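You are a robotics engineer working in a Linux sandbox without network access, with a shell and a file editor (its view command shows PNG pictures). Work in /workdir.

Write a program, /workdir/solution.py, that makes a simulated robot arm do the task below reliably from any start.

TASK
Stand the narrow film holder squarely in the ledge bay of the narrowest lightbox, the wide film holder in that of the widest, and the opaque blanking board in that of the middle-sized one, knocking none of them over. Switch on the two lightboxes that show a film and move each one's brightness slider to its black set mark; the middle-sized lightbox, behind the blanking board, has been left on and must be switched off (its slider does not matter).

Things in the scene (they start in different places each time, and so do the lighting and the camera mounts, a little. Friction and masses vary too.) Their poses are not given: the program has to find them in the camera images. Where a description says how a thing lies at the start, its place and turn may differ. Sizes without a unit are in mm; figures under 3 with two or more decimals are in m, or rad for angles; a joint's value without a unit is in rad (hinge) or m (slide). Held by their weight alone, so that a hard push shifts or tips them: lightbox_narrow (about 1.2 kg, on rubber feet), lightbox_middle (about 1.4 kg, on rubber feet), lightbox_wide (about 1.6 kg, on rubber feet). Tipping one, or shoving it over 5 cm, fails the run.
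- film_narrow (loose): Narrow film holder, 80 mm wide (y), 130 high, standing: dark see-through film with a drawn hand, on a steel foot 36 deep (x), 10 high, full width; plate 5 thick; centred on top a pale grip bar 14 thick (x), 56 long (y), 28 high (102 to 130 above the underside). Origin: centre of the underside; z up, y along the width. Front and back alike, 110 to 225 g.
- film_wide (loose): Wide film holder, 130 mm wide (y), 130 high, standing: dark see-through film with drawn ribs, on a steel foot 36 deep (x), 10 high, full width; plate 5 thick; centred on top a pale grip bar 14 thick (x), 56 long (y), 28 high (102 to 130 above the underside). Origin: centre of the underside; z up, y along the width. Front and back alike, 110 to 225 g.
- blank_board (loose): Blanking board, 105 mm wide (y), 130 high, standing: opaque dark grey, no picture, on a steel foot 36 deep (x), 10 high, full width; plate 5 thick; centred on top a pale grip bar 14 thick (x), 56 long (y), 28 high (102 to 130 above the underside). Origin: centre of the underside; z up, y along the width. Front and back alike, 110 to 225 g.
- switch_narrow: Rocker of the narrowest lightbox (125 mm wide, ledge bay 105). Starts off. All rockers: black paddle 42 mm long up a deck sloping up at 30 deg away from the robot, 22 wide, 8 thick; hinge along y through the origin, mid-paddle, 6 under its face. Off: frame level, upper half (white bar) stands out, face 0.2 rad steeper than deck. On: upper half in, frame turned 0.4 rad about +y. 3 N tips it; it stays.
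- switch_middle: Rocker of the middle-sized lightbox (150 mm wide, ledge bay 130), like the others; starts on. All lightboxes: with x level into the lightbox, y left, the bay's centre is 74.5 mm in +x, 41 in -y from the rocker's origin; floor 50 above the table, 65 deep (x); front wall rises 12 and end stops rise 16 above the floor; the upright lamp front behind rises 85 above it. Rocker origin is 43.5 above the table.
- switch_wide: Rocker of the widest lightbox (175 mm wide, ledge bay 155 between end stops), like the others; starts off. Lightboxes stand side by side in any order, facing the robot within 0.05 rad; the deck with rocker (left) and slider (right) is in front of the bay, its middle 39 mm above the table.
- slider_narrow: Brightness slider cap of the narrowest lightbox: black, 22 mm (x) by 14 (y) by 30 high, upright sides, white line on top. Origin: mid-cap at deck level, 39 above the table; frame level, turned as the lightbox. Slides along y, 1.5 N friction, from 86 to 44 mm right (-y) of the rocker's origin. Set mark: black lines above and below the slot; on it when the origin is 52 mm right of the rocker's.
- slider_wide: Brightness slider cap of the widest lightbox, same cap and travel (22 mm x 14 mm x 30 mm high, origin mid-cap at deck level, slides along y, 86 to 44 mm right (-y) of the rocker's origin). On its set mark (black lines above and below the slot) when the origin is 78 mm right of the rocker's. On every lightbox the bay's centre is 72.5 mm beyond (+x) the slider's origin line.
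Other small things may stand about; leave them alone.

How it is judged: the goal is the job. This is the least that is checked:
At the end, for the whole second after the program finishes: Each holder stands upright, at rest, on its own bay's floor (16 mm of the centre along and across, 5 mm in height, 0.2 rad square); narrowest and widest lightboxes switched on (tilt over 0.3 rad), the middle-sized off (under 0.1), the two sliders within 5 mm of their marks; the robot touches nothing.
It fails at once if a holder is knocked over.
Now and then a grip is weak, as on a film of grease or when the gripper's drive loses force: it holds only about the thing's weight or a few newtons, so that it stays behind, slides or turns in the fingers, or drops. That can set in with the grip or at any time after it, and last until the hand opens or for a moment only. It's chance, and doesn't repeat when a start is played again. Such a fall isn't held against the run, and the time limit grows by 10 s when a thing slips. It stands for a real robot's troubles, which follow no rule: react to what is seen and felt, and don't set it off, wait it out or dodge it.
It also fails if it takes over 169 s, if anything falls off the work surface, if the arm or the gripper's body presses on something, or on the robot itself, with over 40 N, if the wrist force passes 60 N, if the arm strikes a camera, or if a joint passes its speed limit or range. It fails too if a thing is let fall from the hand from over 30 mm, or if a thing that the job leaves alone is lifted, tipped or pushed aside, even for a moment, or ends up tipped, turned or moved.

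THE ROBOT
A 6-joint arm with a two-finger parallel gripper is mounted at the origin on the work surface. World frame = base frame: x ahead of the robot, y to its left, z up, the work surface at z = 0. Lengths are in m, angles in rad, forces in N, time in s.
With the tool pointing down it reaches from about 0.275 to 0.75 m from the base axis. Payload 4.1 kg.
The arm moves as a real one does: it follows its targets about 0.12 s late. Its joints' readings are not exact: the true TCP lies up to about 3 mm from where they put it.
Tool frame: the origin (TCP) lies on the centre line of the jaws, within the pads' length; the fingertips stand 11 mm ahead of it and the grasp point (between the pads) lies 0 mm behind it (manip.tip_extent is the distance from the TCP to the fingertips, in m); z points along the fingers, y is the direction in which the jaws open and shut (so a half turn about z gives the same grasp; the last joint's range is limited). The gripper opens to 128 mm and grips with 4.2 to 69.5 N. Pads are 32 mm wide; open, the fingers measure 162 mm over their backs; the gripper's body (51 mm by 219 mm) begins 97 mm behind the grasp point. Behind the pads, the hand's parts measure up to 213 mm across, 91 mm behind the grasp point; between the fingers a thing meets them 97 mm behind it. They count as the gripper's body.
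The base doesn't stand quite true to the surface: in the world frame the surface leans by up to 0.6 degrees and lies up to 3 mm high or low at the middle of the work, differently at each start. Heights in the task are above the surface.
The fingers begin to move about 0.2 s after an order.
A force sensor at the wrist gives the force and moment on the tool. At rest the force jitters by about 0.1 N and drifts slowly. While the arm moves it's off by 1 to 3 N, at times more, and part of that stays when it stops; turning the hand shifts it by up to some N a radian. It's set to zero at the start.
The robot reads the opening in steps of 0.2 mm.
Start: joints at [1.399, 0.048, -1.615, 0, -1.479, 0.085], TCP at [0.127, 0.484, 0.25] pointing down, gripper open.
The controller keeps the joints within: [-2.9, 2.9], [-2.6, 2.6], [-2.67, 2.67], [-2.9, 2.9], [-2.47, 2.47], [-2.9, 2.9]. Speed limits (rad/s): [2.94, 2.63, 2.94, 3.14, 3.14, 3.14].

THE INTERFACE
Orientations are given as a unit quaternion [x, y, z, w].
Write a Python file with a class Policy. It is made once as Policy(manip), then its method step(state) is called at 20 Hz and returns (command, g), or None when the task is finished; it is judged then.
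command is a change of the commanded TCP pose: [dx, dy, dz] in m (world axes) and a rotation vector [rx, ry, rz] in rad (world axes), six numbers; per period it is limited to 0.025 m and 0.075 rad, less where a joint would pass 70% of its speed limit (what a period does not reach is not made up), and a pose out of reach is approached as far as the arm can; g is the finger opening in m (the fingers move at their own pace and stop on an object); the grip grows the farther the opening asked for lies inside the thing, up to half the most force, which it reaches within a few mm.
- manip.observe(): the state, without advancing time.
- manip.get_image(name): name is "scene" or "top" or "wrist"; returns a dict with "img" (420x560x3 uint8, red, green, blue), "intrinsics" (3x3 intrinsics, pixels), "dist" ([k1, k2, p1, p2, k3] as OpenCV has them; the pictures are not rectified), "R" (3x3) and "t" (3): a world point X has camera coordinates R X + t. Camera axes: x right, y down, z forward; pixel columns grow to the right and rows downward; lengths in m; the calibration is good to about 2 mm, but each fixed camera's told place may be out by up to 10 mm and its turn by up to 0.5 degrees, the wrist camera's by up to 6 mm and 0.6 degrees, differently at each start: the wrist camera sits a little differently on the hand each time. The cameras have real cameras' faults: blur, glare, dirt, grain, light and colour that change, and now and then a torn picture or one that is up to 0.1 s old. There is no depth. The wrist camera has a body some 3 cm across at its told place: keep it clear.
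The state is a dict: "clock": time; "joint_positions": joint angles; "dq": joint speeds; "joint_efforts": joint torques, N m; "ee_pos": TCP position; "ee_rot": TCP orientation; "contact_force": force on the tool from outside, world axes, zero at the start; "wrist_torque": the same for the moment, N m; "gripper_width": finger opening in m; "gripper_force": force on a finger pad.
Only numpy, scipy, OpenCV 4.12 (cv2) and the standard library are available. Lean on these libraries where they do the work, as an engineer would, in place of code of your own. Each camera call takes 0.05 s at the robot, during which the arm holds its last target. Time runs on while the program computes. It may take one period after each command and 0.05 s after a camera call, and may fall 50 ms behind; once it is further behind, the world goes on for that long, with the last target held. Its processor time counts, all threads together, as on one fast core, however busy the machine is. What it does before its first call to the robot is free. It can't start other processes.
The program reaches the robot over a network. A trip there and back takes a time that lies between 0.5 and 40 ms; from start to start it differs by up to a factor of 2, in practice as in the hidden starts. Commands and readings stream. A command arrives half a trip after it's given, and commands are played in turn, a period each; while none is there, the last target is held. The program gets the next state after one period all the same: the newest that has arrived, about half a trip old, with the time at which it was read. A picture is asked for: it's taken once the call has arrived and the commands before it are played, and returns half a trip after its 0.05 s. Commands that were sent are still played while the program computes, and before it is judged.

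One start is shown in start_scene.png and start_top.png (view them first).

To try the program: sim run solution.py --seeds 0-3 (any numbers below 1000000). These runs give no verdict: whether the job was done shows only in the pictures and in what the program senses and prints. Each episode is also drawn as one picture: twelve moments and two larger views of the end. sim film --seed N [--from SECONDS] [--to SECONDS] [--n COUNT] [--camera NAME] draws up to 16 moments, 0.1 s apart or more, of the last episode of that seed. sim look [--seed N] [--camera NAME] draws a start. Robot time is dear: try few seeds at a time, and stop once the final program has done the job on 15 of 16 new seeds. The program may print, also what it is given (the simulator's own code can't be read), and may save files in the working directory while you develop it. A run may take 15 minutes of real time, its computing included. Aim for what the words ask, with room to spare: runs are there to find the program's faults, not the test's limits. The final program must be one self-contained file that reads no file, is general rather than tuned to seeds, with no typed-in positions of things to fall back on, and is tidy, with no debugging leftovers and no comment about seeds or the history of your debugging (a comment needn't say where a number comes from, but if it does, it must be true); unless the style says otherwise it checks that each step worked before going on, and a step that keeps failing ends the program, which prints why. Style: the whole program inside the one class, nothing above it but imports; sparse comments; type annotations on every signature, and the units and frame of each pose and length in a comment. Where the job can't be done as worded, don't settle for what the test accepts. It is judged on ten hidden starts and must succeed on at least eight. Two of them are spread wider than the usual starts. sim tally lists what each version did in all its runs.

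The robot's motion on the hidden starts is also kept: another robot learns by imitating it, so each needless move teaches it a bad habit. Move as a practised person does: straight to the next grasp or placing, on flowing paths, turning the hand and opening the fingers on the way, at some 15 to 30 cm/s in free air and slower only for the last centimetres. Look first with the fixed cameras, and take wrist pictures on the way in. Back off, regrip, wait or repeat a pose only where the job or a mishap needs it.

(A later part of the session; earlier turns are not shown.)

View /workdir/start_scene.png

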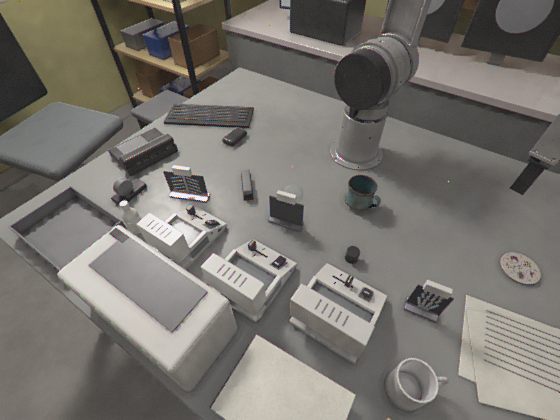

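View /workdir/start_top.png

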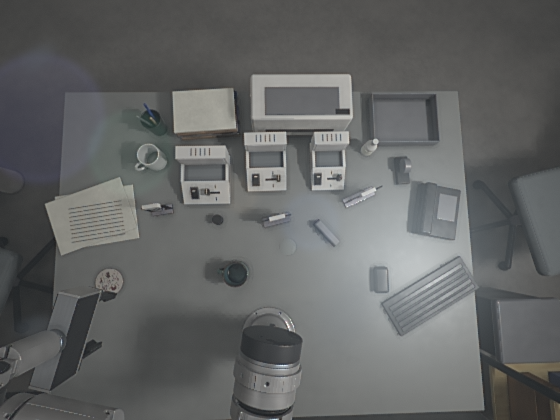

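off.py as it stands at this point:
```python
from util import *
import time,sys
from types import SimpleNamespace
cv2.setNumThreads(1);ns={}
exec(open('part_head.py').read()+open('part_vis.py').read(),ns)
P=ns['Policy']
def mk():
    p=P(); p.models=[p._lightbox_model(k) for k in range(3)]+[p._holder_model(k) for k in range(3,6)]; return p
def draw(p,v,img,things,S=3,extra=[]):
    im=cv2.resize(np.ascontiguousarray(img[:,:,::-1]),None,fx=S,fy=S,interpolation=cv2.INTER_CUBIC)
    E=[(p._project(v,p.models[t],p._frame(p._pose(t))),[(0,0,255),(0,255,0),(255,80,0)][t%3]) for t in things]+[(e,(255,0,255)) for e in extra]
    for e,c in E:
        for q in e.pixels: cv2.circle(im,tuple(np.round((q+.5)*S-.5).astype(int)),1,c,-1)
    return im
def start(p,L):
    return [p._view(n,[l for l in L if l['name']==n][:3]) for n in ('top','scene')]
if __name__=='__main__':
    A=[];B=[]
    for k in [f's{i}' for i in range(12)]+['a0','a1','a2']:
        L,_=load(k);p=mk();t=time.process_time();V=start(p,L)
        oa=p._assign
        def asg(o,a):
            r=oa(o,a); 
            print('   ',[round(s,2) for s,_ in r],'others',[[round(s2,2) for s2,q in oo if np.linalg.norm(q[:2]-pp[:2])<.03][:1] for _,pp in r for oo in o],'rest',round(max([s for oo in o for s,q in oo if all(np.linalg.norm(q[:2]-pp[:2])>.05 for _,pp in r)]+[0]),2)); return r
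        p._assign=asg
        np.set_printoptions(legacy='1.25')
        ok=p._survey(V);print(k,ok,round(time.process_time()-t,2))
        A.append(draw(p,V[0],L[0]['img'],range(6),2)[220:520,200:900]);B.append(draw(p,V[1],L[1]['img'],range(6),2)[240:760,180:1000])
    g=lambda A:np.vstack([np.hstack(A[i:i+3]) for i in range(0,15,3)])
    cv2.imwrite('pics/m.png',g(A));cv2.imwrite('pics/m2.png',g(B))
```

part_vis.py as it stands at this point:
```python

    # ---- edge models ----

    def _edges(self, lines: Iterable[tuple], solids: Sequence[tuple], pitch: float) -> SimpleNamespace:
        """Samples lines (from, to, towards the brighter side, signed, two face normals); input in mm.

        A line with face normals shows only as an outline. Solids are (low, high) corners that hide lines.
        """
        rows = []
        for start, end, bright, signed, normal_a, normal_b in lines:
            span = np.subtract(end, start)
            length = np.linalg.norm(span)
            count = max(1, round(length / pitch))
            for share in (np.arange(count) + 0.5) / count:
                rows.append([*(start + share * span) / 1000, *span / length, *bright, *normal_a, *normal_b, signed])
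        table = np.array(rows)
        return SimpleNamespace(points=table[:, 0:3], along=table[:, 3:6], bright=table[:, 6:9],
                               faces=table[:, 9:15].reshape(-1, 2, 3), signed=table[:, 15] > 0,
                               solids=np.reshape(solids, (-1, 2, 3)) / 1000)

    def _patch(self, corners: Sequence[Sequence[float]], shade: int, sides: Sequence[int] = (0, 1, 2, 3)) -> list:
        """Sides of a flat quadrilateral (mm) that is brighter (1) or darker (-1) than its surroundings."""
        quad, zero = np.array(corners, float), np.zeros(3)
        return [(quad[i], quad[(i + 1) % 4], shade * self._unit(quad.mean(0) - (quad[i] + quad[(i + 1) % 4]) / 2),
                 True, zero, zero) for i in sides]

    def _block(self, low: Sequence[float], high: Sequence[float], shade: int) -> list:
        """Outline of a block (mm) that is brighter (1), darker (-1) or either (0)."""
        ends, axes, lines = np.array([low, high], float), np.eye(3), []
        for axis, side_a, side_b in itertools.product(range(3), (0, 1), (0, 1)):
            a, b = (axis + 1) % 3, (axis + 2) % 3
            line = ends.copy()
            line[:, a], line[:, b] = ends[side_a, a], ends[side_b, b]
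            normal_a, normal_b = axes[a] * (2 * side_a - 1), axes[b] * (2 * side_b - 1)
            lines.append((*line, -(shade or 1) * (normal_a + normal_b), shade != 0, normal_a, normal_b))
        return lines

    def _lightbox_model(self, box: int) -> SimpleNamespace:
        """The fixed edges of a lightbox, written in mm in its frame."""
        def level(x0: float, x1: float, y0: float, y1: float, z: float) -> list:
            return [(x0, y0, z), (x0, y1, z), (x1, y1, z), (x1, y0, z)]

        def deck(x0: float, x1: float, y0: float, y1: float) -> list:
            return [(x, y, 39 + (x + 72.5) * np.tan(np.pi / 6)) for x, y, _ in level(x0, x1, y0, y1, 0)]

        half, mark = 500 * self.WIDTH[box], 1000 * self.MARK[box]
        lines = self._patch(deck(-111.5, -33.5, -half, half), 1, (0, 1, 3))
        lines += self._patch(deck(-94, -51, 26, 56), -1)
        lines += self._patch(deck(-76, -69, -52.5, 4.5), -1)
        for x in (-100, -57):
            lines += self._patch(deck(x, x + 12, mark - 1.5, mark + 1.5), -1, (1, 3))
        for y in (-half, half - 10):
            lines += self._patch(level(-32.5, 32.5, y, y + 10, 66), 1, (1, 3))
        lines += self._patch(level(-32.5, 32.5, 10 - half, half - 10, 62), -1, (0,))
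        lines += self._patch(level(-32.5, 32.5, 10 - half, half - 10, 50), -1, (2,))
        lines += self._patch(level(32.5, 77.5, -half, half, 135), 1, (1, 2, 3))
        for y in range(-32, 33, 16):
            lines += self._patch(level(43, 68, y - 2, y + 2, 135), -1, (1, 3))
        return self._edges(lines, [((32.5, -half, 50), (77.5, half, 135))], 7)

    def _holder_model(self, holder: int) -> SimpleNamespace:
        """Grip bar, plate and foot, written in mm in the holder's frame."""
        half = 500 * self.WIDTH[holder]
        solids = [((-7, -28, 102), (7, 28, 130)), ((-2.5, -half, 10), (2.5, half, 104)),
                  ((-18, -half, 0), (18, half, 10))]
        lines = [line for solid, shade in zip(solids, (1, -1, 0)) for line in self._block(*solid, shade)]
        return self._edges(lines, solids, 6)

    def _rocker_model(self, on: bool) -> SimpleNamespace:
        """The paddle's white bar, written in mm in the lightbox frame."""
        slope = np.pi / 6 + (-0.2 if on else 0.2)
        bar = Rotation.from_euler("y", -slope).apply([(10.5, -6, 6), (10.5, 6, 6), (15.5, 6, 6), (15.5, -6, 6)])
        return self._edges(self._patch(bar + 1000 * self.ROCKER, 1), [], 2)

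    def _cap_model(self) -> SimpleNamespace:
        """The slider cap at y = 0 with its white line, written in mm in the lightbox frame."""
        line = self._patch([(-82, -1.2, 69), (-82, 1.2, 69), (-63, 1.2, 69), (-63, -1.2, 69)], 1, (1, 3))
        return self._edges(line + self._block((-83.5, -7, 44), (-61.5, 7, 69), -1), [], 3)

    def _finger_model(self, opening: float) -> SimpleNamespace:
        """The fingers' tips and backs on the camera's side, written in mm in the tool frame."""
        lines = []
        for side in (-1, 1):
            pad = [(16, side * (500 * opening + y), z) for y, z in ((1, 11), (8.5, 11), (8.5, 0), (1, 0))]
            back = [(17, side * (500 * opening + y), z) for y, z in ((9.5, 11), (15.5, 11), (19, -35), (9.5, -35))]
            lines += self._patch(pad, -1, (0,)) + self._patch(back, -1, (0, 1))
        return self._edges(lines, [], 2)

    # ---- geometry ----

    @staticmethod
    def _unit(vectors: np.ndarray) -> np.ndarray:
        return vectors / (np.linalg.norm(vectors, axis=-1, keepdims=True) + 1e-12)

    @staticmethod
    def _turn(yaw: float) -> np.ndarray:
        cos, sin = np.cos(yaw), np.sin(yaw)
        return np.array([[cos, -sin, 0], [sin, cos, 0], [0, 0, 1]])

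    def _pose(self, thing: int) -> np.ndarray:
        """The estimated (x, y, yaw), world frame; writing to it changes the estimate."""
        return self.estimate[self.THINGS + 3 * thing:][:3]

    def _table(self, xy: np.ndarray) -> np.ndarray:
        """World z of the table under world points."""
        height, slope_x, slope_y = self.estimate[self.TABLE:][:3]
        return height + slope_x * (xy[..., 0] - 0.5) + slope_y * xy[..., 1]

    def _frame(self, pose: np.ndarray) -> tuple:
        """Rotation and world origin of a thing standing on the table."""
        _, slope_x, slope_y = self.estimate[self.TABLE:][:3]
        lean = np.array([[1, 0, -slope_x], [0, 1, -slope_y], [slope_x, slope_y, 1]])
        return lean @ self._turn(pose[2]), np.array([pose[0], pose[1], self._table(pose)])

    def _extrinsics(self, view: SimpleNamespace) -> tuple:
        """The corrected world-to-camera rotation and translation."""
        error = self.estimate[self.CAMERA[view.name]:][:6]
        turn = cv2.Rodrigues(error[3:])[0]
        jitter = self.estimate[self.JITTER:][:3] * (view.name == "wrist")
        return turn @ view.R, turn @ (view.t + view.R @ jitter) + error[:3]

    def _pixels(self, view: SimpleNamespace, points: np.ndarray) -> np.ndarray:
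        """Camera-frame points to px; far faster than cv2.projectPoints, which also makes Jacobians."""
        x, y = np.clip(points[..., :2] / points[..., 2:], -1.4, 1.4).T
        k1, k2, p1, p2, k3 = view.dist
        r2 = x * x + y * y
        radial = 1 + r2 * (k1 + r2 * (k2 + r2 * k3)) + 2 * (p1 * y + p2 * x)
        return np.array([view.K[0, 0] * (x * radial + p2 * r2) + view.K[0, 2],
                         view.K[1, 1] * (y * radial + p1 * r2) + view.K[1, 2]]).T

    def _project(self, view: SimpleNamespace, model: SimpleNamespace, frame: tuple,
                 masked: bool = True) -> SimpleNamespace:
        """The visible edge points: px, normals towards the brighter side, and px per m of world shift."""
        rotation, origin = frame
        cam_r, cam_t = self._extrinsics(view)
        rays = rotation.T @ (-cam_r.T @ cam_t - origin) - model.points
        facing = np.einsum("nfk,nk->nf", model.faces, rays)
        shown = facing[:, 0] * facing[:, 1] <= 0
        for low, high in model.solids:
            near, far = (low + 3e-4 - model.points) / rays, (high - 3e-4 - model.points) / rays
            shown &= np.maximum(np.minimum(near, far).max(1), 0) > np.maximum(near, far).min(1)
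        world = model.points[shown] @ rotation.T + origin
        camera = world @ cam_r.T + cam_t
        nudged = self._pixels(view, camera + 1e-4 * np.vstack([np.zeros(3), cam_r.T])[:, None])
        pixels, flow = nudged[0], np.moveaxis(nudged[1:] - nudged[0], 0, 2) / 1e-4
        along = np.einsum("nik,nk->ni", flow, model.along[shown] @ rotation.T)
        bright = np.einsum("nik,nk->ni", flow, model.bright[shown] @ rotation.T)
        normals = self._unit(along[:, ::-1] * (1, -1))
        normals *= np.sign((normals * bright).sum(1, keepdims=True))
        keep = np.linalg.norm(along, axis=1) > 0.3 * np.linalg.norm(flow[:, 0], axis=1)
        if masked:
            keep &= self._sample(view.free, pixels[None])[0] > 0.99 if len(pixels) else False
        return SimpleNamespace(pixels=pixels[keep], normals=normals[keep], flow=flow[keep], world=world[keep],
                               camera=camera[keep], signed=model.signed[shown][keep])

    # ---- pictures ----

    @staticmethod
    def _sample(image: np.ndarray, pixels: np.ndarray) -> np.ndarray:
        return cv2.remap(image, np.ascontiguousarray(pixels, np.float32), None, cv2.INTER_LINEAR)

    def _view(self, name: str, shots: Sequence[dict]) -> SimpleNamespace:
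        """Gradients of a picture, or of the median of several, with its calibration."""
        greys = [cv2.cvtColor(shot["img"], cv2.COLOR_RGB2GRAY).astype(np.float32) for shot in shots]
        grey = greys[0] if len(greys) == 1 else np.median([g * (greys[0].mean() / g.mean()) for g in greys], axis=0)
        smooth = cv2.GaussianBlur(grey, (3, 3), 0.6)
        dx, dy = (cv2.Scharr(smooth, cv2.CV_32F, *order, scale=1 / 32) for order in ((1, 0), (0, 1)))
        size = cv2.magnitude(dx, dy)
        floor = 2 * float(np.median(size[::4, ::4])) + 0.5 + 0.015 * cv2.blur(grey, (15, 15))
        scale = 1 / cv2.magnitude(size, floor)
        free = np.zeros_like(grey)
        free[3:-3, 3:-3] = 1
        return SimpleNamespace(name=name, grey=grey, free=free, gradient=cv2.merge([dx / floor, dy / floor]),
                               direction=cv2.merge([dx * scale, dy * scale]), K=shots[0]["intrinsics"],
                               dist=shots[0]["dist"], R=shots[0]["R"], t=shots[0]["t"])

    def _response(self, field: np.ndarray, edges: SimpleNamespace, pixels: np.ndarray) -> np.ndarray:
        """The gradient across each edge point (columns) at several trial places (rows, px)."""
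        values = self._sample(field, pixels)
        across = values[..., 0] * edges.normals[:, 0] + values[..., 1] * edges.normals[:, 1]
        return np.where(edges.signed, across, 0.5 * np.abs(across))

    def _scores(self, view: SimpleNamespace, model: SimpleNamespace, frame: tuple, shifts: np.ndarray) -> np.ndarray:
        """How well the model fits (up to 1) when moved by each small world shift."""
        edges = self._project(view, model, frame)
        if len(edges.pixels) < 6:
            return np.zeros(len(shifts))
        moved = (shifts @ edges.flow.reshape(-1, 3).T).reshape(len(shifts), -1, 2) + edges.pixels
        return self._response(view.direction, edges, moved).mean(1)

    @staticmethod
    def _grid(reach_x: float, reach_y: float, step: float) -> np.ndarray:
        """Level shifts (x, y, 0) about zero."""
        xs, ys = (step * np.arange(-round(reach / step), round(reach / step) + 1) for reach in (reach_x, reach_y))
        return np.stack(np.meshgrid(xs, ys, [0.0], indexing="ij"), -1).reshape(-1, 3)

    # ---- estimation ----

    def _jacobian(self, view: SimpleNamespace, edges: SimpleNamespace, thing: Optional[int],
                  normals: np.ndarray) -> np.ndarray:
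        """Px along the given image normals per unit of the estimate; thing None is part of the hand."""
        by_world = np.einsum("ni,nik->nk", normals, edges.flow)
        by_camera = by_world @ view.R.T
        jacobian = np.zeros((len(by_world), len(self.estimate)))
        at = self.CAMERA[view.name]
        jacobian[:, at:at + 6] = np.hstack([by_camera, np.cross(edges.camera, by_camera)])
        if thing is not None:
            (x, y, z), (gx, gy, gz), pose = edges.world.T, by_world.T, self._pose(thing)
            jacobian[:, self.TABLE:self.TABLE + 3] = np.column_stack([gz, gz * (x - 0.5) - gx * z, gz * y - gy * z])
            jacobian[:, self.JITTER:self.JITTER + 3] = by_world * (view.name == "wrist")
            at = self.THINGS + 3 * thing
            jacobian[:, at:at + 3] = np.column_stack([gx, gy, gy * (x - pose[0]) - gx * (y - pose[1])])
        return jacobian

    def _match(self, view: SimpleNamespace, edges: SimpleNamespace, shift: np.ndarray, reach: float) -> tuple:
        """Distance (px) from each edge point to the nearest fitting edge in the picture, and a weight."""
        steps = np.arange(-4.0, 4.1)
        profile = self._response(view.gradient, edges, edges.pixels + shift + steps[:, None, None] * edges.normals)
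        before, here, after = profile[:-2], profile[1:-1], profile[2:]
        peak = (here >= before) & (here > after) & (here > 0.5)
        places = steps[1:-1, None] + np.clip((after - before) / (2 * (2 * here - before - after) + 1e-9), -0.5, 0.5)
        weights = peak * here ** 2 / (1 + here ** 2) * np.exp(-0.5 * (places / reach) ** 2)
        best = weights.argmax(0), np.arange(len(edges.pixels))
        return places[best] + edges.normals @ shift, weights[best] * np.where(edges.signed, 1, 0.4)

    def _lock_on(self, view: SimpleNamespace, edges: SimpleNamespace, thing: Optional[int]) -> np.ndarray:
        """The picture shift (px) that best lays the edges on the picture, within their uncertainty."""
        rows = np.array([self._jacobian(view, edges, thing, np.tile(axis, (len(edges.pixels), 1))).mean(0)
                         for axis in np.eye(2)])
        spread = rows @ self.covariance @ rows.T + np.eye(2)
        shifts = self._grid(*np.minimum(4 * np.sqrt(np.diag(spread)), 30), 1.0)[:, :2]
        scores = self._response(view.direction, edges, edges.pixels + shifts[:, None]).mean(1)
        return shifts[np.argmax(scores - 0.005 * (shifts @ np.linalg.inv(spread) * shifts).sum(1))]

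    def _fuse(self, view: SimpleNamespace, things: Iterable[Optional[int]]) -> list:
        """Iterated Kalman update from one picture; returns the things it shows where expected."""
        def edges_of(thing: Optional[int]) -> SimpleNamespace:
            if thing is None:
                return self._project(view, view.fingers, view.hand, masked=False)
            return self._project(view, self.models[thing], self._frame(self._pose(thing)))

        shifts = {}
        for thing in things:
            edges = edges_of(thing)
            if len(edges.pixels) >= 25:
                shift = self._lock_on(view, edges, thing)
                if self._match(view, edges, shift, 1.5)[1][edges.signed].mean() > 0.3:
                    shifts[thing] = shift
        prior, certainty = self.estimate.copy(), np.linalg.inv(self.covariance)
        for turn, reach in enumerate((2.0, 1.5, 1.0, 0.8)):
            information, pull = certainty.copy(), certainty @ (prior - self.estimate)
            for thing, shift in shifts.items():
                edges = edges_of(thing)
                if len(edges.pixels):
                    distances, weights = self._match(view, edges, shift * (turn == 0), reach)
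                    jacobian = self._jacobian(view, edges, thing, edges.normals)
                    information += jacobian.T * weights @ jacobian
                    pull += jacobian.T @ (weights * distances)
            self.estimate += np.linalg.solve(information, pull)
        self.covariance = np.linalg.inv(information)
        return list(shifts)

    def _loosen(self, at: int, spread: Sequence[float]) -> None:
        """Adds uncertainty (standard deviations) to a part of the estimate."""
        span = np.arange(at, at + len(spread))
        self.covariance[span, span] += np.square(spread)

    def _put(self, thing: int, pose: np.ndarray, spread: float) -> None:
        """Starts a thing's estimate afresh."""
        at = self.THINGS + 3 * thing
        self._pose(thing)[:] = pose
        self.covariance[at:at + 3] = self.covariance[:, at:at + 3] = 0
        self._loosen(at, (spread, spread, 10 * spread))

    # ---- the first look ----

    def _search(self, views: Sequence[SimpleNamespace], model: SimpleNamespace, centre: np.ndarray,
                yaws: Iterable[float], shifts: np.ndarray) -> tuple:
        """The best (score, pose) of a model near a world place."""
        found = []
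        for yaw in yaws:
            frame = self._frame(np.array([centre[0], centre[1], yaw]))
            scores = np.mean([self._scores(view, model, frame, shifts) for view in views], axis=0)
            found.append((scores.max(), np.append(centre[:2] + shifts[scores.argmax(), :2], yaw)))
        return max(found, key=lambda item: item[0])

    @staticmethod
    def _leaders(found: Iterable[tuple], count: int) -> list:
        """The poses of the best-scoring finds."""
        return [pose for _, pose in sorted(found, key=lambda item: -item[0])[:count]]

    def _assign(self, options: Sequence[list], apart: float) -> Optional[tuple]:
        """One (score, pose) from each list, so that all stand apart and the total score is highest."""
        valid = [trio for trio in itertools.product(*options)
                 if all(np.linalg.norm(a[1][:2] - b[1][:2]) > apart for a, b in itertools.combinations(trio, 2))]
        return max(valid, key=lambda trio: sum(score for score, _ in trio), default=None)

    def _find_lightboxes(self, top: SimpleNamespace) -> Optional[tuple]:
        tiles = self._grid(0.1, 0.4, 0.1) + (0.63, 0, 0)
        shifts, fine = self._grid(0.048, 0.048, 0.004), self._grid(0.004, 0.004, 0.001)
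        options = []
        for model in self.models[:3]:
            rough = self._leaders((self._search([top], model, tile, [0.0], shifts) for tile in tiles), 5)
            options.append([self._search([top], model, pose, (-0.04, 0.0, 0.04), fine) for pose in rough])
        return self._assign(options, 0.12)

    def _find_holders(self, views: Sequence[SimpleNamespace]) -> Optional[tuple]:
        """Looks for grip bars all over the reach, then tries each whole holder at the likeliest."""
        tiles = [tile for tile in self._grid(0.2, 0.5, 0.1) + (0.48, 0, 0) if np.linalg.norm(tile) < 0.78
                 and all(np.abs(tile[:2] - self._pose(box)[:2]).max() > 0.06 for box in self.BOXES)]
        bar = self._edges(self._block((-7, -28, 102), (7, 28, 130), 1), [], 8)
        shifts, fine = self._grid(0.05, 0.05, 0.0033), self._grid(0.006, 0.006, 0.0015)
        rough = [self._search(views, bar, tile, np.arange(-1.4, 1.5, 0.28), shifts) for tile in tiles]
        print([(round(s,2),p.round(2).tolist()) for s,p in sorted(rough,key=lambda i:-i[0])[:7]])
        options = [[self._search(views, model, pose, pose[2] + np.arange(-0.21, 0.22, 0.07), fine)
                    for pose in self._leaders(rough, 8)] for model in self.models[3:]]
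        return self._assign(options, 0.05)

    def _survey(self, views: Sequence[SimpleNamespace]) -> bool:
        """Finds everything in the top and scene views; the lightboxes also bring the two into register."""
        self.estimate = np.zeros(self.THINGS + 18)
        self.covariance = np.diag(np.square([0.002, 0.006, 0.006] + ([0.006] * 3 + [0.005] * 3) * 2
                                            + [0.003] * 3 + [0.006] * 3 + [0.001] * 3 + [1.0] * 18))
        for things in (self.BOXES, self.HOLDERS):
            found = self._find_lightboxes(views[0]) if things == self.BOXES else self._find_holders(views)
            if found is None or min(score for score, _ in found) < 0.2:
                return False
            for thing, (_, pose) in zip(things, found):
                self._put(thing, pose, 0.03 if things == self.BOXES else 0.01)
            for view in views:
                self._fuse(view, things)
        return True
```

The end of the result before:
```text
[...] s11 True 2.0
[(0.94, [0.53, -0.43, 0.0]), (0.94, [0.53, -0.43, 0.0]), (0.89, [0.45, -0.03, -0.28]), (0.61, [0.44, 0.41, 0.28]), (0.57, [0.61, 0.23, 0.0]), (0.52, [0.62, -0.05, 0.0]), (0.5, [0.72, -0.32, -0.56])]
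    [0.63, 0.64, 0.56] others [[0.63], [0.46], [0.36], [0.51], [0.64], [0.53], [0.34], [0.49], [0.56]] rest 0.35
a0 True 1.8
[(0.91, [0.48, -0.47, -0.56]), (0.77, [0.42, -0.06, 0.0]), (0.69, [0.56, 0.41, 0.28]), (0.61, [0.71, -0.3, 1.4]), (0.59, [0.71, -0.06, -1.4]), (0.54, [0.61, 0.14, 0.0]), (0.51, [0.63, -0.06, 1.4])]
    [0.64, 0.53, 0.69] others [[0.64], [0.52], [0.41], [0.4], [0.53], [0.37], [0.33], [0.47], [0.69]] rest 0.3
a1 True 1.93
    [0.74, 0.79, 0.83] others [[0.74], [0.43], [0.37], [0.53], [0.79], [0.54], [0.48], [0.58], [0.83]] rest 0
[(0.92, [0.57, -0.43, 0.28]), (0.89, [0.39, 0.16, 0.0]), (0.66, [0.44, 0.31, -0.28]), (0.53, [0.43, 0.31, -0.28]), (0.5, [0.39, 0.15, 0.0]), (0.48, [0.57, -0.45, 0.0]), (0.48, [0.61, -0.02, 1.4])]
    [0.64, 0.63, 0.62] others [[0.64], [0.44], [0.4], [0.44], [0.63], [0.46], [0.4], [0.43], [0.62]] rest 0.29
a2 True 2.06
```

```bash
cd /workdir; python3 - <<'E'
s=open('part_vis.py').read()
a=s.index('    def _find_holders(');b=s.index('    def _survey(')
s=s[:a]+'''    def _find_holders(self, views: Sequence[SimpleNamespace]) -> Optional[tuple]:
        """Sweeps the reach with a thinned-out board, then tries each holder at the likeliest places."""
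        tiles = [tile for tile in self._grid(0.2, 0.5, 0.1) + (0.48, 0, 0) if np.linalg.norm(tile) < 0.78
                 and all(np.abs(tile[:2] - self._pose(box)[:2]).max() > 0.06 for box in self.BOXES)]
        bar, plate = ((-7, -28, 102), (7, 28, 130)), ((-2.5, -52, 10), (2.5, 52, 104))
        sketch = self._edges(self._block(*bar, 1) + self._block(*plate, -1), [bar], 14)
        soft = [SimpleNamespace(**{**vars(view), "direction": cv2.GaussianBlur(view.direction, (5, 5), 0.8)})
                for view in views]
        shifts = self._grid(0.048, 0.048, 0.004)
        rough = self._leaders((self._search(soft, sketch, tile, np.arange(-1.4, 1.5, 0.28), shifts) for tile in tiles), 12)
        shifts, fine = self._grid(0.016, 0.016, 0.004), self._grid(0.006, 0.006, 0.0015)
        options = []
        for model in self.models[3:]:
            near = [self._search(soft, model, pose, pose[2] + np.arange(-0.3, 0.31, 0.15), shifts) for pose in rough]
            options.append([self._search(views, model, pose, pose[2] + np.arange(-0.1, 0.11, 0.05), fine)
                            for pose in self._leaders(near, 6)])
        self.dbg=rough
        return self._assign(options, 0.05)

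'''+s[b:]
s=s.replace('''        """The poses of the best-scoring finds."""
        return [pose for _, pose in sorted(found, key=lambda item: -item[0])[:count]]''','''        """The poses of the best-scoring finds, leaving out repeats of a place."""
        poses = []
        for _, pose in sorted(found, key=lambda item: -item[0]):
            if all(np.linalg.norm(pose[:2] - other[:2]) > 0.025 for other in poses):
                poses.append(pose)
        return poses[:count]''')
open('part_vis.py','w').write(s)
s=open('off.py').read()
s=s.replace("print(k,ok,round(time.process_time()-t,2))","print(k,ok,round(time.process_time()-t,2),[int(np.argmin([np.linalg.norm(q[:2]-p._pose(h)[:2]) for q in p.dbg])) for h in (3,4,5)])")
s=s.replace("            print('   '","            if a<.1:print('   '")
open('off.py','w').write(s)
E
export OMP_NUM_THREADS=1 OPENBLAS_NUM_THREADS=1; python3 off.py; python3 - <<'E'
from off import *
import cProfile
L,_=load('s0');p=mk();V=start(p,L)
cProfile.run('p._survey(V)','/tmp/pr')
import pstats;pstats.Stats('/tmp/pr').sort_stats('tottime').print_stats(8)
E
```

```text
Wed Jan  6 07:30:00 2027    /tmp/pr

         304382 function calls (303267 primitive calls) in 2.539 seconds

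   Ordered by: internal time
   List reduced from 173 to 8 due to restriction <8>

   ncalls  tottime  percall  cumtime  percall filename:lineno(function)
     1772    0.554    0.000    1.028    0.001 <string>:211(_response)
     3532    0.404    0.000    0.404    0.000 {remap}
     1760    0.349    0.000    0.930    0.001 <string>:165(_project)
     1700    0.180    0.000    1.767    0.001 <string>:217(_scores)
    16574    0.168    0.000    0.168    0.000 {method 'reduce' of 'numpy.ufunc' objects}
       12    0.165    0.014    0.587    0.049 <string>:260(_lock_on)
     1760    0.110    0.000    0.138    0.000 <string>:156(_pixels)
     1760    0.088    0.000    0.088    0.000 {Rodrigues}


Traceback (most recent call last):
  File "/workdir/off.py", line 27, in <module>
    ok=p._survey(V);print(k,ok,round(time.process_time()-t,2),[int(np.argmin([np.linalg.norm(q[:2]-p._pose(h)[:2]) for q in p.dbg])) for h in (3,4,5)])
                                                                                                                            ^^^^^
AttributeError: 'Policy' object has no attribute 'dbg'
```

```bash
cd /workdir; python3 - <<'E'
s=open('part_vis.py').read()
a=s.index('    def _response(');b=s.index('    @staticmethod\n    def _grid(')
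s=s[:a]+'''    def _agreement(self, view: SimpleNamespace, edges: SimpleNamespace, pixels: np.ndarray) -> np.ndarray:
        """How well the edge points (columns) lie on the picture's edges at each trial (rows, px); up to 1."""
        values, either = self._sample(view.direction, pixels), ~edges.signed
        total = values.reshape(len(values), -1) @ np.float32(edges.normals * edges.signed[:, None]).ravel()
        total += 0.5 * np.abs(np.einsum("mnk,nk->mn", values[:, either], np.float32(edges.normals[either]))).sum(1)
        return total / len(either)

    def _scores(self, view: SimpleNamespace, model: SimpleNamespace, frame: tuple, shifts: np.ndarray) -> np.ndarray:
        """The model's agreement with the picture when moved by each small world shift."""
        edges = self._project(view, model, frame)
        if len(edges.pixels) < 6:
            return np.zeros(len(shifts))
        moved = np.float32(shifts) @ np.float32(edges.flow.reshape(-1, 3).T) + np.float32(edges.pixels).ravel()
        return self._agreement(view, edges, moved.reshape(len(shifts), -1, 2))

'''+s[b:]
s=s.replace('''        profile = self._response(view.gradient, edges, edges.pixels + shift + steps[:, None, None] * edges.normals)
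''','''        values = self._sample(view.gradient, edges.pixels + shift + steps[:, None, None] * edges.normals)
        profile = (values * edges.normals).sum(2)
        profile = np.where(edges.signed, profile, 0.5 * np.abs(profile))
''')
s=s.replace('''        rows = np.array([self._jac''','''        few = np.linspace(0, len(edges.pixels) - 1, min(len(edges.pixels), 90)).astype(int)
        edges = SimpleNamespace(**{key: value[few] for key, value in vars(edges).items()})
        rows = np.array([self._jac''')
s=s.replace("scores = self._response(view.direction, edges, edges.pixels + shifts[:, None]).mean(1)","scores = self._agreement(view, edges, np.float32(edges.pixels) + np.float32(shifts[:, None]))")
open('part_vis.py','w').write(s)
s=open('off.py').read()
s=s.replace("; return r","\n            return r")
s=s.replace("L,_=load(k);p=mk();","""L,_=load(k);p=mk()
        if len(sys.argv)>1:
            rng=np.random.default_rng(int(sys.argv[1]))
            for n in ('top','scene'):
                gain=rng.choice([.35,1,1.4]);bl=rng.uniform(.3,1.0);nz=rng.uniform(0,8)
                for l in L:
                    if l['name']==n: l['img']=np.clip(cv2.GaussianBlur(l['img'].astype(float),(0,0),bl)*gain+rng.normal(0,nz,l['img'].shape),0,255).astype(np.uint8)
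        """)
s=s.replace("for h in (3,4,5)])","""for h in (3,4,5)])
        if len(sys.argv)==1: np.save(f'data/gt_{k}.npy',p.estimate)
        else: print('      ERR',np.abs(p.estimate-np.load(f'data/gt_{k}.npy'))[24:].reshape(6,3).max(0).round(3))""")
open('off.py','w').write(s)
E
export OMP_NUM_THREADS=1 OPENBLAS_NUM_THREADS=1; python3 off.py 2>&1; cp pics/m2.png pics/m4.png; python3 off.py 1 | grep -v others | paste - - ; python3 off.py 2 | grep -v others | paste - -
```

```text
    [0.63, 0.57, 0.63] others [[0.63], [0.43], [0.37], [0.57], [0.57], [0.46], [0.39], [0.46], [0.63]] rest 0.36
s0 True 1.54 [2, 0, 4]
    [0.64, 0.56, 0.61] others [[0.64], [0.44], [0.36], [0.43], [0.56], [0.47], [0.41], [0.47], [0.61]] rest 0.42
s1 True 1.51 [0, 1, 3]
    [0.65, 0.66, 0.58] others [[0.65], [0.54], [0.4], [0.49], [0.66], [0.47], [], [0.41], [0.58]] rest 0.39
s2 True 1.53 [1, 0, 2]
    [0.52, 0.51, 0.57] others [[0.52], [0.43], [0.33], [0.39], [0.51], [0.43], [0.37], [0.42], [0.57]] rest 0.35
s3 True 1.48 [1, 0, 2]
    [0.64, 0.64, 0.75] others [[0.64], [0.41], [], [0.45], [0.64], [0.49], [0.51], [0.56], [0.75]] rest 0.41
s4 True 1.51 [2, 1, 0]
    [0.58, 0.61, 0.59] others [[0.58], [0.37], [], [0.53], [0.61], [0.48], [0.41], [0.54], [0.59]] rest 0.4
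s5 True 1.48 [5, 0, 2]
    [0.71, 0.62, 0.7] others [[0.71], [0.47], [0.4], [0.55], [0.62], [0.5], [0.44], [0.53], [0.7]] rest 0.4
s6 True 1.52 [2, 0, 1]
    [0.58, 0.53, 0.68] others [[0.58], [0.38], [], [0.39], [0.53], [0.37], [0.47], [0.53], [0.68]] rest 0.43
s7 True 1.49 [2, 1, 0]
    [0.58, 0.57, 0.7] others [[0.58], [0.42], [], [0.46], [0.57], [0.38], [0.39], [0.53], [0.7]] rest 0.41
s8 True 1.46 [2, 0, 1]
    [0.61, 0.55, 0.54] others [[0.61], [0.43], [], [0.44], [0.55], [0.42], [0.37], [0.42], [0.54]] rest 0.4
s9 True 1.45 [1, 0, 4]
    [0.59, 0.67, 0.73] others [[0.59], [0.39], [0.36], [0.48], [0.67], [0.5], [0.44], [0.63], [0.73]] rest 0.37
s10 True 1.64 [2, 0, 1]
    [0.64, 0.52, 0.57] others [[0.64], [0.42], [0.36], [0.38], [0.52], [0.39], [0.37], [0.46], [0.57]] rest 0.4
s11 True 1.52 [1, 0, 2]
    [0.63, 0.64, 0.58] others [[0.63], [0.47], [0.35], [0.51], [0.64], [0.54], [0.39], [0.49], [0.58]] rest 0.43
a0 True 1.86 [2, 0, 1]
    [0.64, 0.53, 0.69] others [[0.64], [0.52], [0.41], [0.4], [0.53], [0.37], [0.47], [0.48], [0.69]] rest 0.34
a1 True 1.58 [1, 0, 2]
    [0.64, 0.63, 0.61] others [[0.64], [0.44], [0.4], [0.43], [0.63], [0.46], [0.4], [0.43], [0.61]] rest 0.37
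a2 True 2.56 [1, 0, 2]
s0 True 1.51 [3, 0, 1]	      ERR [0.    0.    0.005]
s1 True 1.49 [0, 1, 4]	      ERR [0.    0.    0.012]
s2 True 1.52 [0, 1, 3]	      ERR [0.    0.    0.015]
s3 True 1.46 [0, 1, 3]	      ERR [0.    0.001 0.007]
s4 True 1.5 [2, 1, 0]	      ERR [0.    0.001 0.006]
s5 True 1.48 [6, 0, 2]	      ERR [0.    0.001 0.005]
s6 True 1.5 [2, 0, 1]	      ERR [0.    0.    0.007]
s7 True 1.5 [2, 1, 0]	      ERR [0.001 0.    0.019]
s8 True 1.42 [2, 0, 1]	      ERR [0.001 0.001 0.005]
s9 True 1.46 [1, 0, 2]	      ERR [0.001 0.    0.021]
s10 True 1.49 [3, 0, 1]	      ERR [0.    0.    0.005]
s11 True 1.46 [0, 1, 2]	      ERR [0.    0.    0.018]
a0 True 1.49 [2, 0, 1]	      ERR [0.    0.001 0.011]
a1 True 1.53 [1, 0, 2]	      ERR [0.001 0.    0.012]
a2 True 1.45 [1, 0, 2]	      ERR [0.    0.    0.004]
s0 True 1.56 [2, 0, 3]	      ERR [0.    0.001 0.004]
s1 True 1.51 [0, 1, 3]	      ERR [0.    0.001 0.004]
s2 True 1.55 [1, 0, 2]	      ERR [0.    0.001 0.004]
s3 True 1.46 [0, 1, 2]	      ERR [0.    0.    0.001]
s4 True 1.52 [2, 1, 0]	      ERR [0.    0.    0.005]
s5 True 1.53 [6, 0, 1]	      ERR [0.    0.001 0.001]
s6 True 1.51 [2, 0, 1]	      ERR [0.    0.001 0.008]
s7 True 1.5 [2, 1, 0]	      ERR [0.    0.001 0.009]
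s8 True 1.48 [2, 0, 1]	      ERR [0.    0.003 0.009]
s9 True 1.49 [1, 0, 5]	      ERR [0.001 0.001 0.011]
s10 True 1.48 [2, 0, 1]	      ERR [0.    0.    0.002]
s11 True 1.48 [1, 0, 2]	      ERR [0.    0.    0.005]
a0 True 1.47 [2, 0, 1]	      ERR [0.001 0.002 0.004]
a1 True 1.51 [1, 0, 2]	      ERR [0.    0.    0.006]
a2 True 1.48 [1, 0, 2]	      ERR [0.    0.    0.002]
```

```bash
cd /workdir; python3 - <<'E'
s=open('part_vis.py').read()
s=s.replace("view.fingers, view.hand, masked=False)","view.fingers, self._hand_frame(view), masked=False)")
s=s.replace('''    def _pixels(self''','''    def _hand_frame(self, view: SimpleNamespace) -> tuple:
        """Rotation and world origin of the tool when a wrist picture was taken."""
        mount_r, mount_t = self.mount
        return view.R.T @ mount_r, view.R.T @ (mount_t - view.t) - self.estimate[self.JITTER:][:3]

    def _pixels(self''')
s=s.replace('''    def _agreement(self''','''    def _wrist_view(self, shot: dict, opening: float, velocity: np.ndarray) -> SimpleNamespace:
        """A wrist view with the hand masked out. It may be stale, by a shift along the velocity (world, m/s)."""
        view = self._view("wrist", [shot])
        view.fingers = self._finger_model(opening)
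        span = slice(self.JITTER, self.JITTER + 3)
        self.estimate[span] = self.covariance[span] = self.covariance[:, span] = 0
        self.covariance[span, span] = 0.0005 ** 2 * np.eye(3) + 0.05 ** 2 * np.outer(velocity, velocity)
        (cam_r, cam_t), (rotation, origin) = self._extrinsics(view), self._hand_frame(view)
        for side in (-1, 1):
            finger = np.array([(x, side * (opening / 2 + y), z) for x in (-0.02, 0.02)
                               for y, z in ((-0.002, 0.012), (0.019, 0.012), (-0.002, -0.06), (0.026, -0.06))])
            outline = self._pixels(view, (finger @ rotation.T + origin) @ cam_r.T + cam_t)
            cv2.fillConvexPoly(view.free, cv2.convexHull(np.int32(outline)), 0)
        view.free[288:] = 0  # rows filled by the gripper's body
        return view

    def _agreement(self''')
open('part_vis.py','w').write(s)
E
cat > off2.py <<'E'
from off import *
res=[];F=[]
for k in ['a0','a1','a2']:
    L,_=load(k);p=mk();V=start(p,L);p._survey(V)
    W=[l for l in L if l['name']=='wrist']
    st=W[0]['st'];Rh=Ro.from_quat(st['ee_rot']).as_matrix();p.mount=(W[0]['R']@Rh,W[0]['R']@st['ee_pos']+W[0]['t'])
    ims=[];x0=p.estimate.copy();vs=[]
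    for l in [w for w in W if w['tag']=='rest']+[w for w in W if w['tag']=='mv']:
        t=time.process_time()
        vel=np.zeros(3) if l['tag']=='rest' else np.array([.08,-.16,-.04])
        v=p._wrist_view(l,l['st']['gripper_width'],vel);got=p._fuse(v,list(range(6))+([None] if len(sys.argv)>1 else []))
        print(k,l['tag'],got,round(time.process_time()-t,3),'tab',p.estimate[:3],'mount',p.estimate[15:21],'jit',p.estimate[21:24]*1000)
        vs.append((v,l,p.estimate[21:24].copy()))
    print('moved',(p.estimate-x0)[24:].reshape(6,3).T); print('sd',np.sqrt(np.diag(p.covariance))[[0,1,2,15,16,17,18,19,20]])
    for v,l,j in vs[:6]:
        p.estimate[21:24]=j
        e=p._project(v,v.fingers,p._hand_frame(v),False)
        ims.append(draw(p,v,l['img'],range(6),2,[e])[:620])
    cv2.imwrite(f'pics/o_{k}.png',np.vstack([np.hstack(ims[i:i+2]) for i in (0,2,4)]))
E
export OMP_NUM_THREADS=1 OPENBLAS_NUM_THREADS=1; python3 off2.py
```

View /workdir/pics/o_a1.png

```text
a0 rest [0, 1, 2, 3, 5] 0.042 tab [ 0.0032 -0.0081  0.01  ] mount [ 0.0005  0.002  -0.0028 -0.0076 -0.0054 -0.0048] jit [-0.0244 -0.0287  0.0878]
a0 rest [0, 1, 2, 3, 5] 0.039 tab [ 0.0029 -0.0127  0.0104] mount [ 0.0012  0.0008 -0.002  -0.0023 -0.     -0.0044] jit [-0.0649 -0.1575 -0.1282]
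a0 rest [0, 1, 2, 3] 0.031 tab [ 0.0029 -0.0133  0.0109] mount [ 0.0013  0.0003 -0.0022 -0.0023 -0.0001 -0.005 ] jit [-0.0367 -0.3543  0.0164]
a0 rest [0, 1, 2, 4, 5] 0.036 tab [ 0.0031 -0.0127  0.0091] mount [ 0.0018  0.0003 -0.0025 -0.0018 -0.0015 -0.0054] jit [ 0.0493 -0.45    0.3836]
a0 rest [4] 0.017 tab [ 0.0029 -0.0097  0.0085] mount [ 0.0021  0.002  -0.0019 -0.0043 -0.0023 -0.0053] jit [ 0.2248  0.1968 -0.1471]
a0 rest [0, 1, 5] 0.026 tab [ 0.0031 -0.01    0.0068] mount [ 0.0027  0.0021 -0.0022 -0.0037 -0.0038 -0.0058] jit [0.0268 0.0502 0.6096]
a0 mv [0, 1, 2, 3, 5] 0.039 tab [ 0.0032 -0.0109  0.0079] mount [ 0.0026  0.0025 -0.0022 -0.0024 -0.0034 -0.0055] jit [-0.1162  0.3709  0.4804]
a0 mv [0, 1, 2, 3, 5] 0.04 tab [ 0.0032 -0.0111  0.0085] mount [ 0.0025  0.0028 -0.0021 -0.0017 -0.0032 -0.0052] jit [ 0.0061 -0.5941  0.246 ]
a0 mv [0, 1, 2, 3, 5] 0.045 tab [ 0.0032 -0.011   0.0089] mount [ 0.0025  0.0029 -0.0022 -0.0015 -0.0031 -0.005 ] jit [-0.011  -0.8827  0.754 ]
a0 mv [0, 1, 2, 3, 5] 0.048 tab [ 0.0032 -0.0108  0.009 ] mount [ 0.0025  0.0027 -0.0022 -0.0019 -0.0033 -0.005 ] jit [ 0.0833 -0.8267  0.0125]
moved [[-0.0046 -0.005  -0.0053 -0.0048 -0.0038 -0.0052]
 [-0.0002 -0.0001 -0.0006 -0.0015 -0.001  -0.0008]
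 [ 0.0059  0.0056  0.0013 -0.0004  0.0107 -0.0016]]
sd [0.0016 0.0014 0.0009 0.0005 0.0006 0.0015 0.0012 0.0008 0.001 ]
a1 rest [0, 2, 5] 0.029 tab [ 0.0002 -0.0085  0.001 ] mount [ 0.0007  0.0019 -0.0006 -0.0068 -0.0001 -0.0016] jit [-0.0317 -0.0401  0.0283]
a1 rest [0, 1, 2, 4, 5] 0.034 tab [-0.0002 -0.0108  0.0006] mount [-0.0013 -0.0006 -0.0002 -0.005   0.0026  0.0018] jit [ 0.2237 -0.1411 -0.1294]
a1 rest [0, 1, 2, 4, 5] 0.033 tab [-0.0001 -0.0125  0.0005] mount [-0.0014 -0.0005 -0.0004 -0.0046  0.0029 -0.0003] jit [-0.2585 -0.2386  0.1825]
a1 rest [0, 1, 2, 3, 4] 0.032 tab [-0.0001 -0.0122  0.0002] mount [-0.0015 -0.0006 -0.0006 -0.0052  0.002  -0.0022] jit [-0.2848 -0.3495  0.2864]
a1 rest [1, 3] 0.019 tab [-0.0002 -0.0109 -0.0005] mount [-0.0036 -0.0002 -0.0005 -0.0062  0.0015 -0.0034] jit [ 0.2639 -0.1346 -0.0306]
a1 rest [0, 1, 4] 0.024 tab [ 0.     -0.0135 -0.0019] mount [-0.003   0.0007 -0.0005 -0.0034  0.0002 -0.0035] jit [-0.0406  0.0697  0.3423]
a1 mv [0, 2, 5] 0.024 tab [ 0.0001 -0.0137 -0.0012] mount [-0.0031  0.001  -0.0006 -0.0026  0.0006 -0.0033] jit [ 0.2491 -0.4291  0.2935]
a1 mv [0, 2, 4, 5] 0.031 tab [ 0.0001 -0.0135 -0.0011] mount [-0.0031  0.0011 -0.0005 -0.0022  0.0005 -0.0032] jit [ 0.9093 -1.8983 -0.7902]
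a1 mv [0, 2, 4, 5] 0.035 tab [ 0.     -0.0132 -0.001 ] mount [-0.0031  0.0011 -0.0004 -0.0021  0.0004 -0.003 ] jit [ 0.6163 -1.6481 -0.3607]
a1 mv [0, 1, 2, 4, 5] 0.043 tab [ 0.     -0.0128 -0.001 ] mount [-0.003   0.0011 -0.0004 -0.0022  0.0002 -0.003 ] jit [ 0.3775 -0.9512 -0.3001]
moved [[-0.0034 -0.0037 -0.0032 -0.0043 -0.0045 -0.0027]
 [-0.0083 -0.009  -0.0078 -0.0089 -0.0085 -0.008 ]
 [-0.0004  0.0004 -0.0025 -0.0104  0.0209 -0.0072]]
sd [0.0016 0.0012 0.0007 0.0005 0.0006 0.0015 0.0011 0.0006 0.001 ]
a2 rest [0, 1, 2, 4, 5] 0.043 tab [ 0.0007 -0.002   0.0068] mount [ 0.0009  0.0031  0.0012 -0.0025  0.0029  0.0069] jit [-0.0677 -0.0658 -0.0126]
a2 rest [0, 1, 2, 4, 5] 0.035 tab [ 0.0006 -0.0045  0.007 ] mount [0.001  0.0024 0.0018 0.001  0.0067 0.007 ] jit [-0.0208 -0.091  -0.0907]
a2 rest [0, 1, 2, 4] 0.037 tab [ 0.0005 -0.0054  0.0075] mount [0.0009 0.0022 0.0017 0.0012 0.0073 0.006 ] jit [-0.1678 -0.252   0.0226]
a2 rest [0, 1, 2, 3, 4, 5] 0.038 tab [ 0.0004 -0.0057  0.0085] mount [0.0005 0.0018 0.0016 0.0007 0.0078 0.0052] jit [-0.1525 -0.2117  0.0694]
a2 rest [3] 0.015 tab [ 0.0002 -0.0035  0.0092] mount [ 0.0001  0.0025  0.002  -0.0013  0.0082  0.0054] jit [ 0.171   0.0826 -0.3333]
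a2 rest [1, 2, 5] 0.025 tab [ 0.0004 -0.0042  0.0075] mount [ 0.0007  0.0028  0.0018 -0.0002  0.0066  0.0048] jit [0.0434 0.0215 0.7176]
a2 mv [0, 1, 2, 4, 5] 0.035 tab [ 0.0004 -0.0044  0.008 ] mount [0.0006 0.0031 0.0019 0.0007 0.0067 0.0051] jit [ 0.0507 -0.5267 -0.0427]
a2 mv [0, 1, 2, 4] 0.031 tab [ 0.0004 -0.0045  0.0083] mount [0.0006 0.0032 0.0019 0.0009 0.0067 0.0053] jit [ 0.2794 -1.1388 -0.0732]
a2 mv [0, 1, 2, 4, 5] 0.042 tab [ 0.0004 -0.0041  0.0083] mount [0.0007 0.0032 0.0018 0.0009 0.0066 0.0054] jit [ 0.3993 -1.4881  0.1695]
a2 mv [0, 1, 2, 4, 5] 0.043 tab [ 0.0004 -0.004   0.0082] mount [0.0008 0.0032 0.0017 0.0009 0.0064 0.0054] jit [ 0.4067 -0.9652  0.1485]
moved [[-0.0053 -0.0059 -0.0063 -0.0061 -0.0052 -0.005 ]
 [-0.0045 -0.0046 -0.005  -0.0054 -0.0041 -0.0039]
 [-0.0042 -0.0032 -0.0016  0.0051 -0.0016 -0.0036]]
sd [0.0016 0.0012 0.0007 0.0005 0.0006 0.0015 0.001  0.0007 0.001 ]
```

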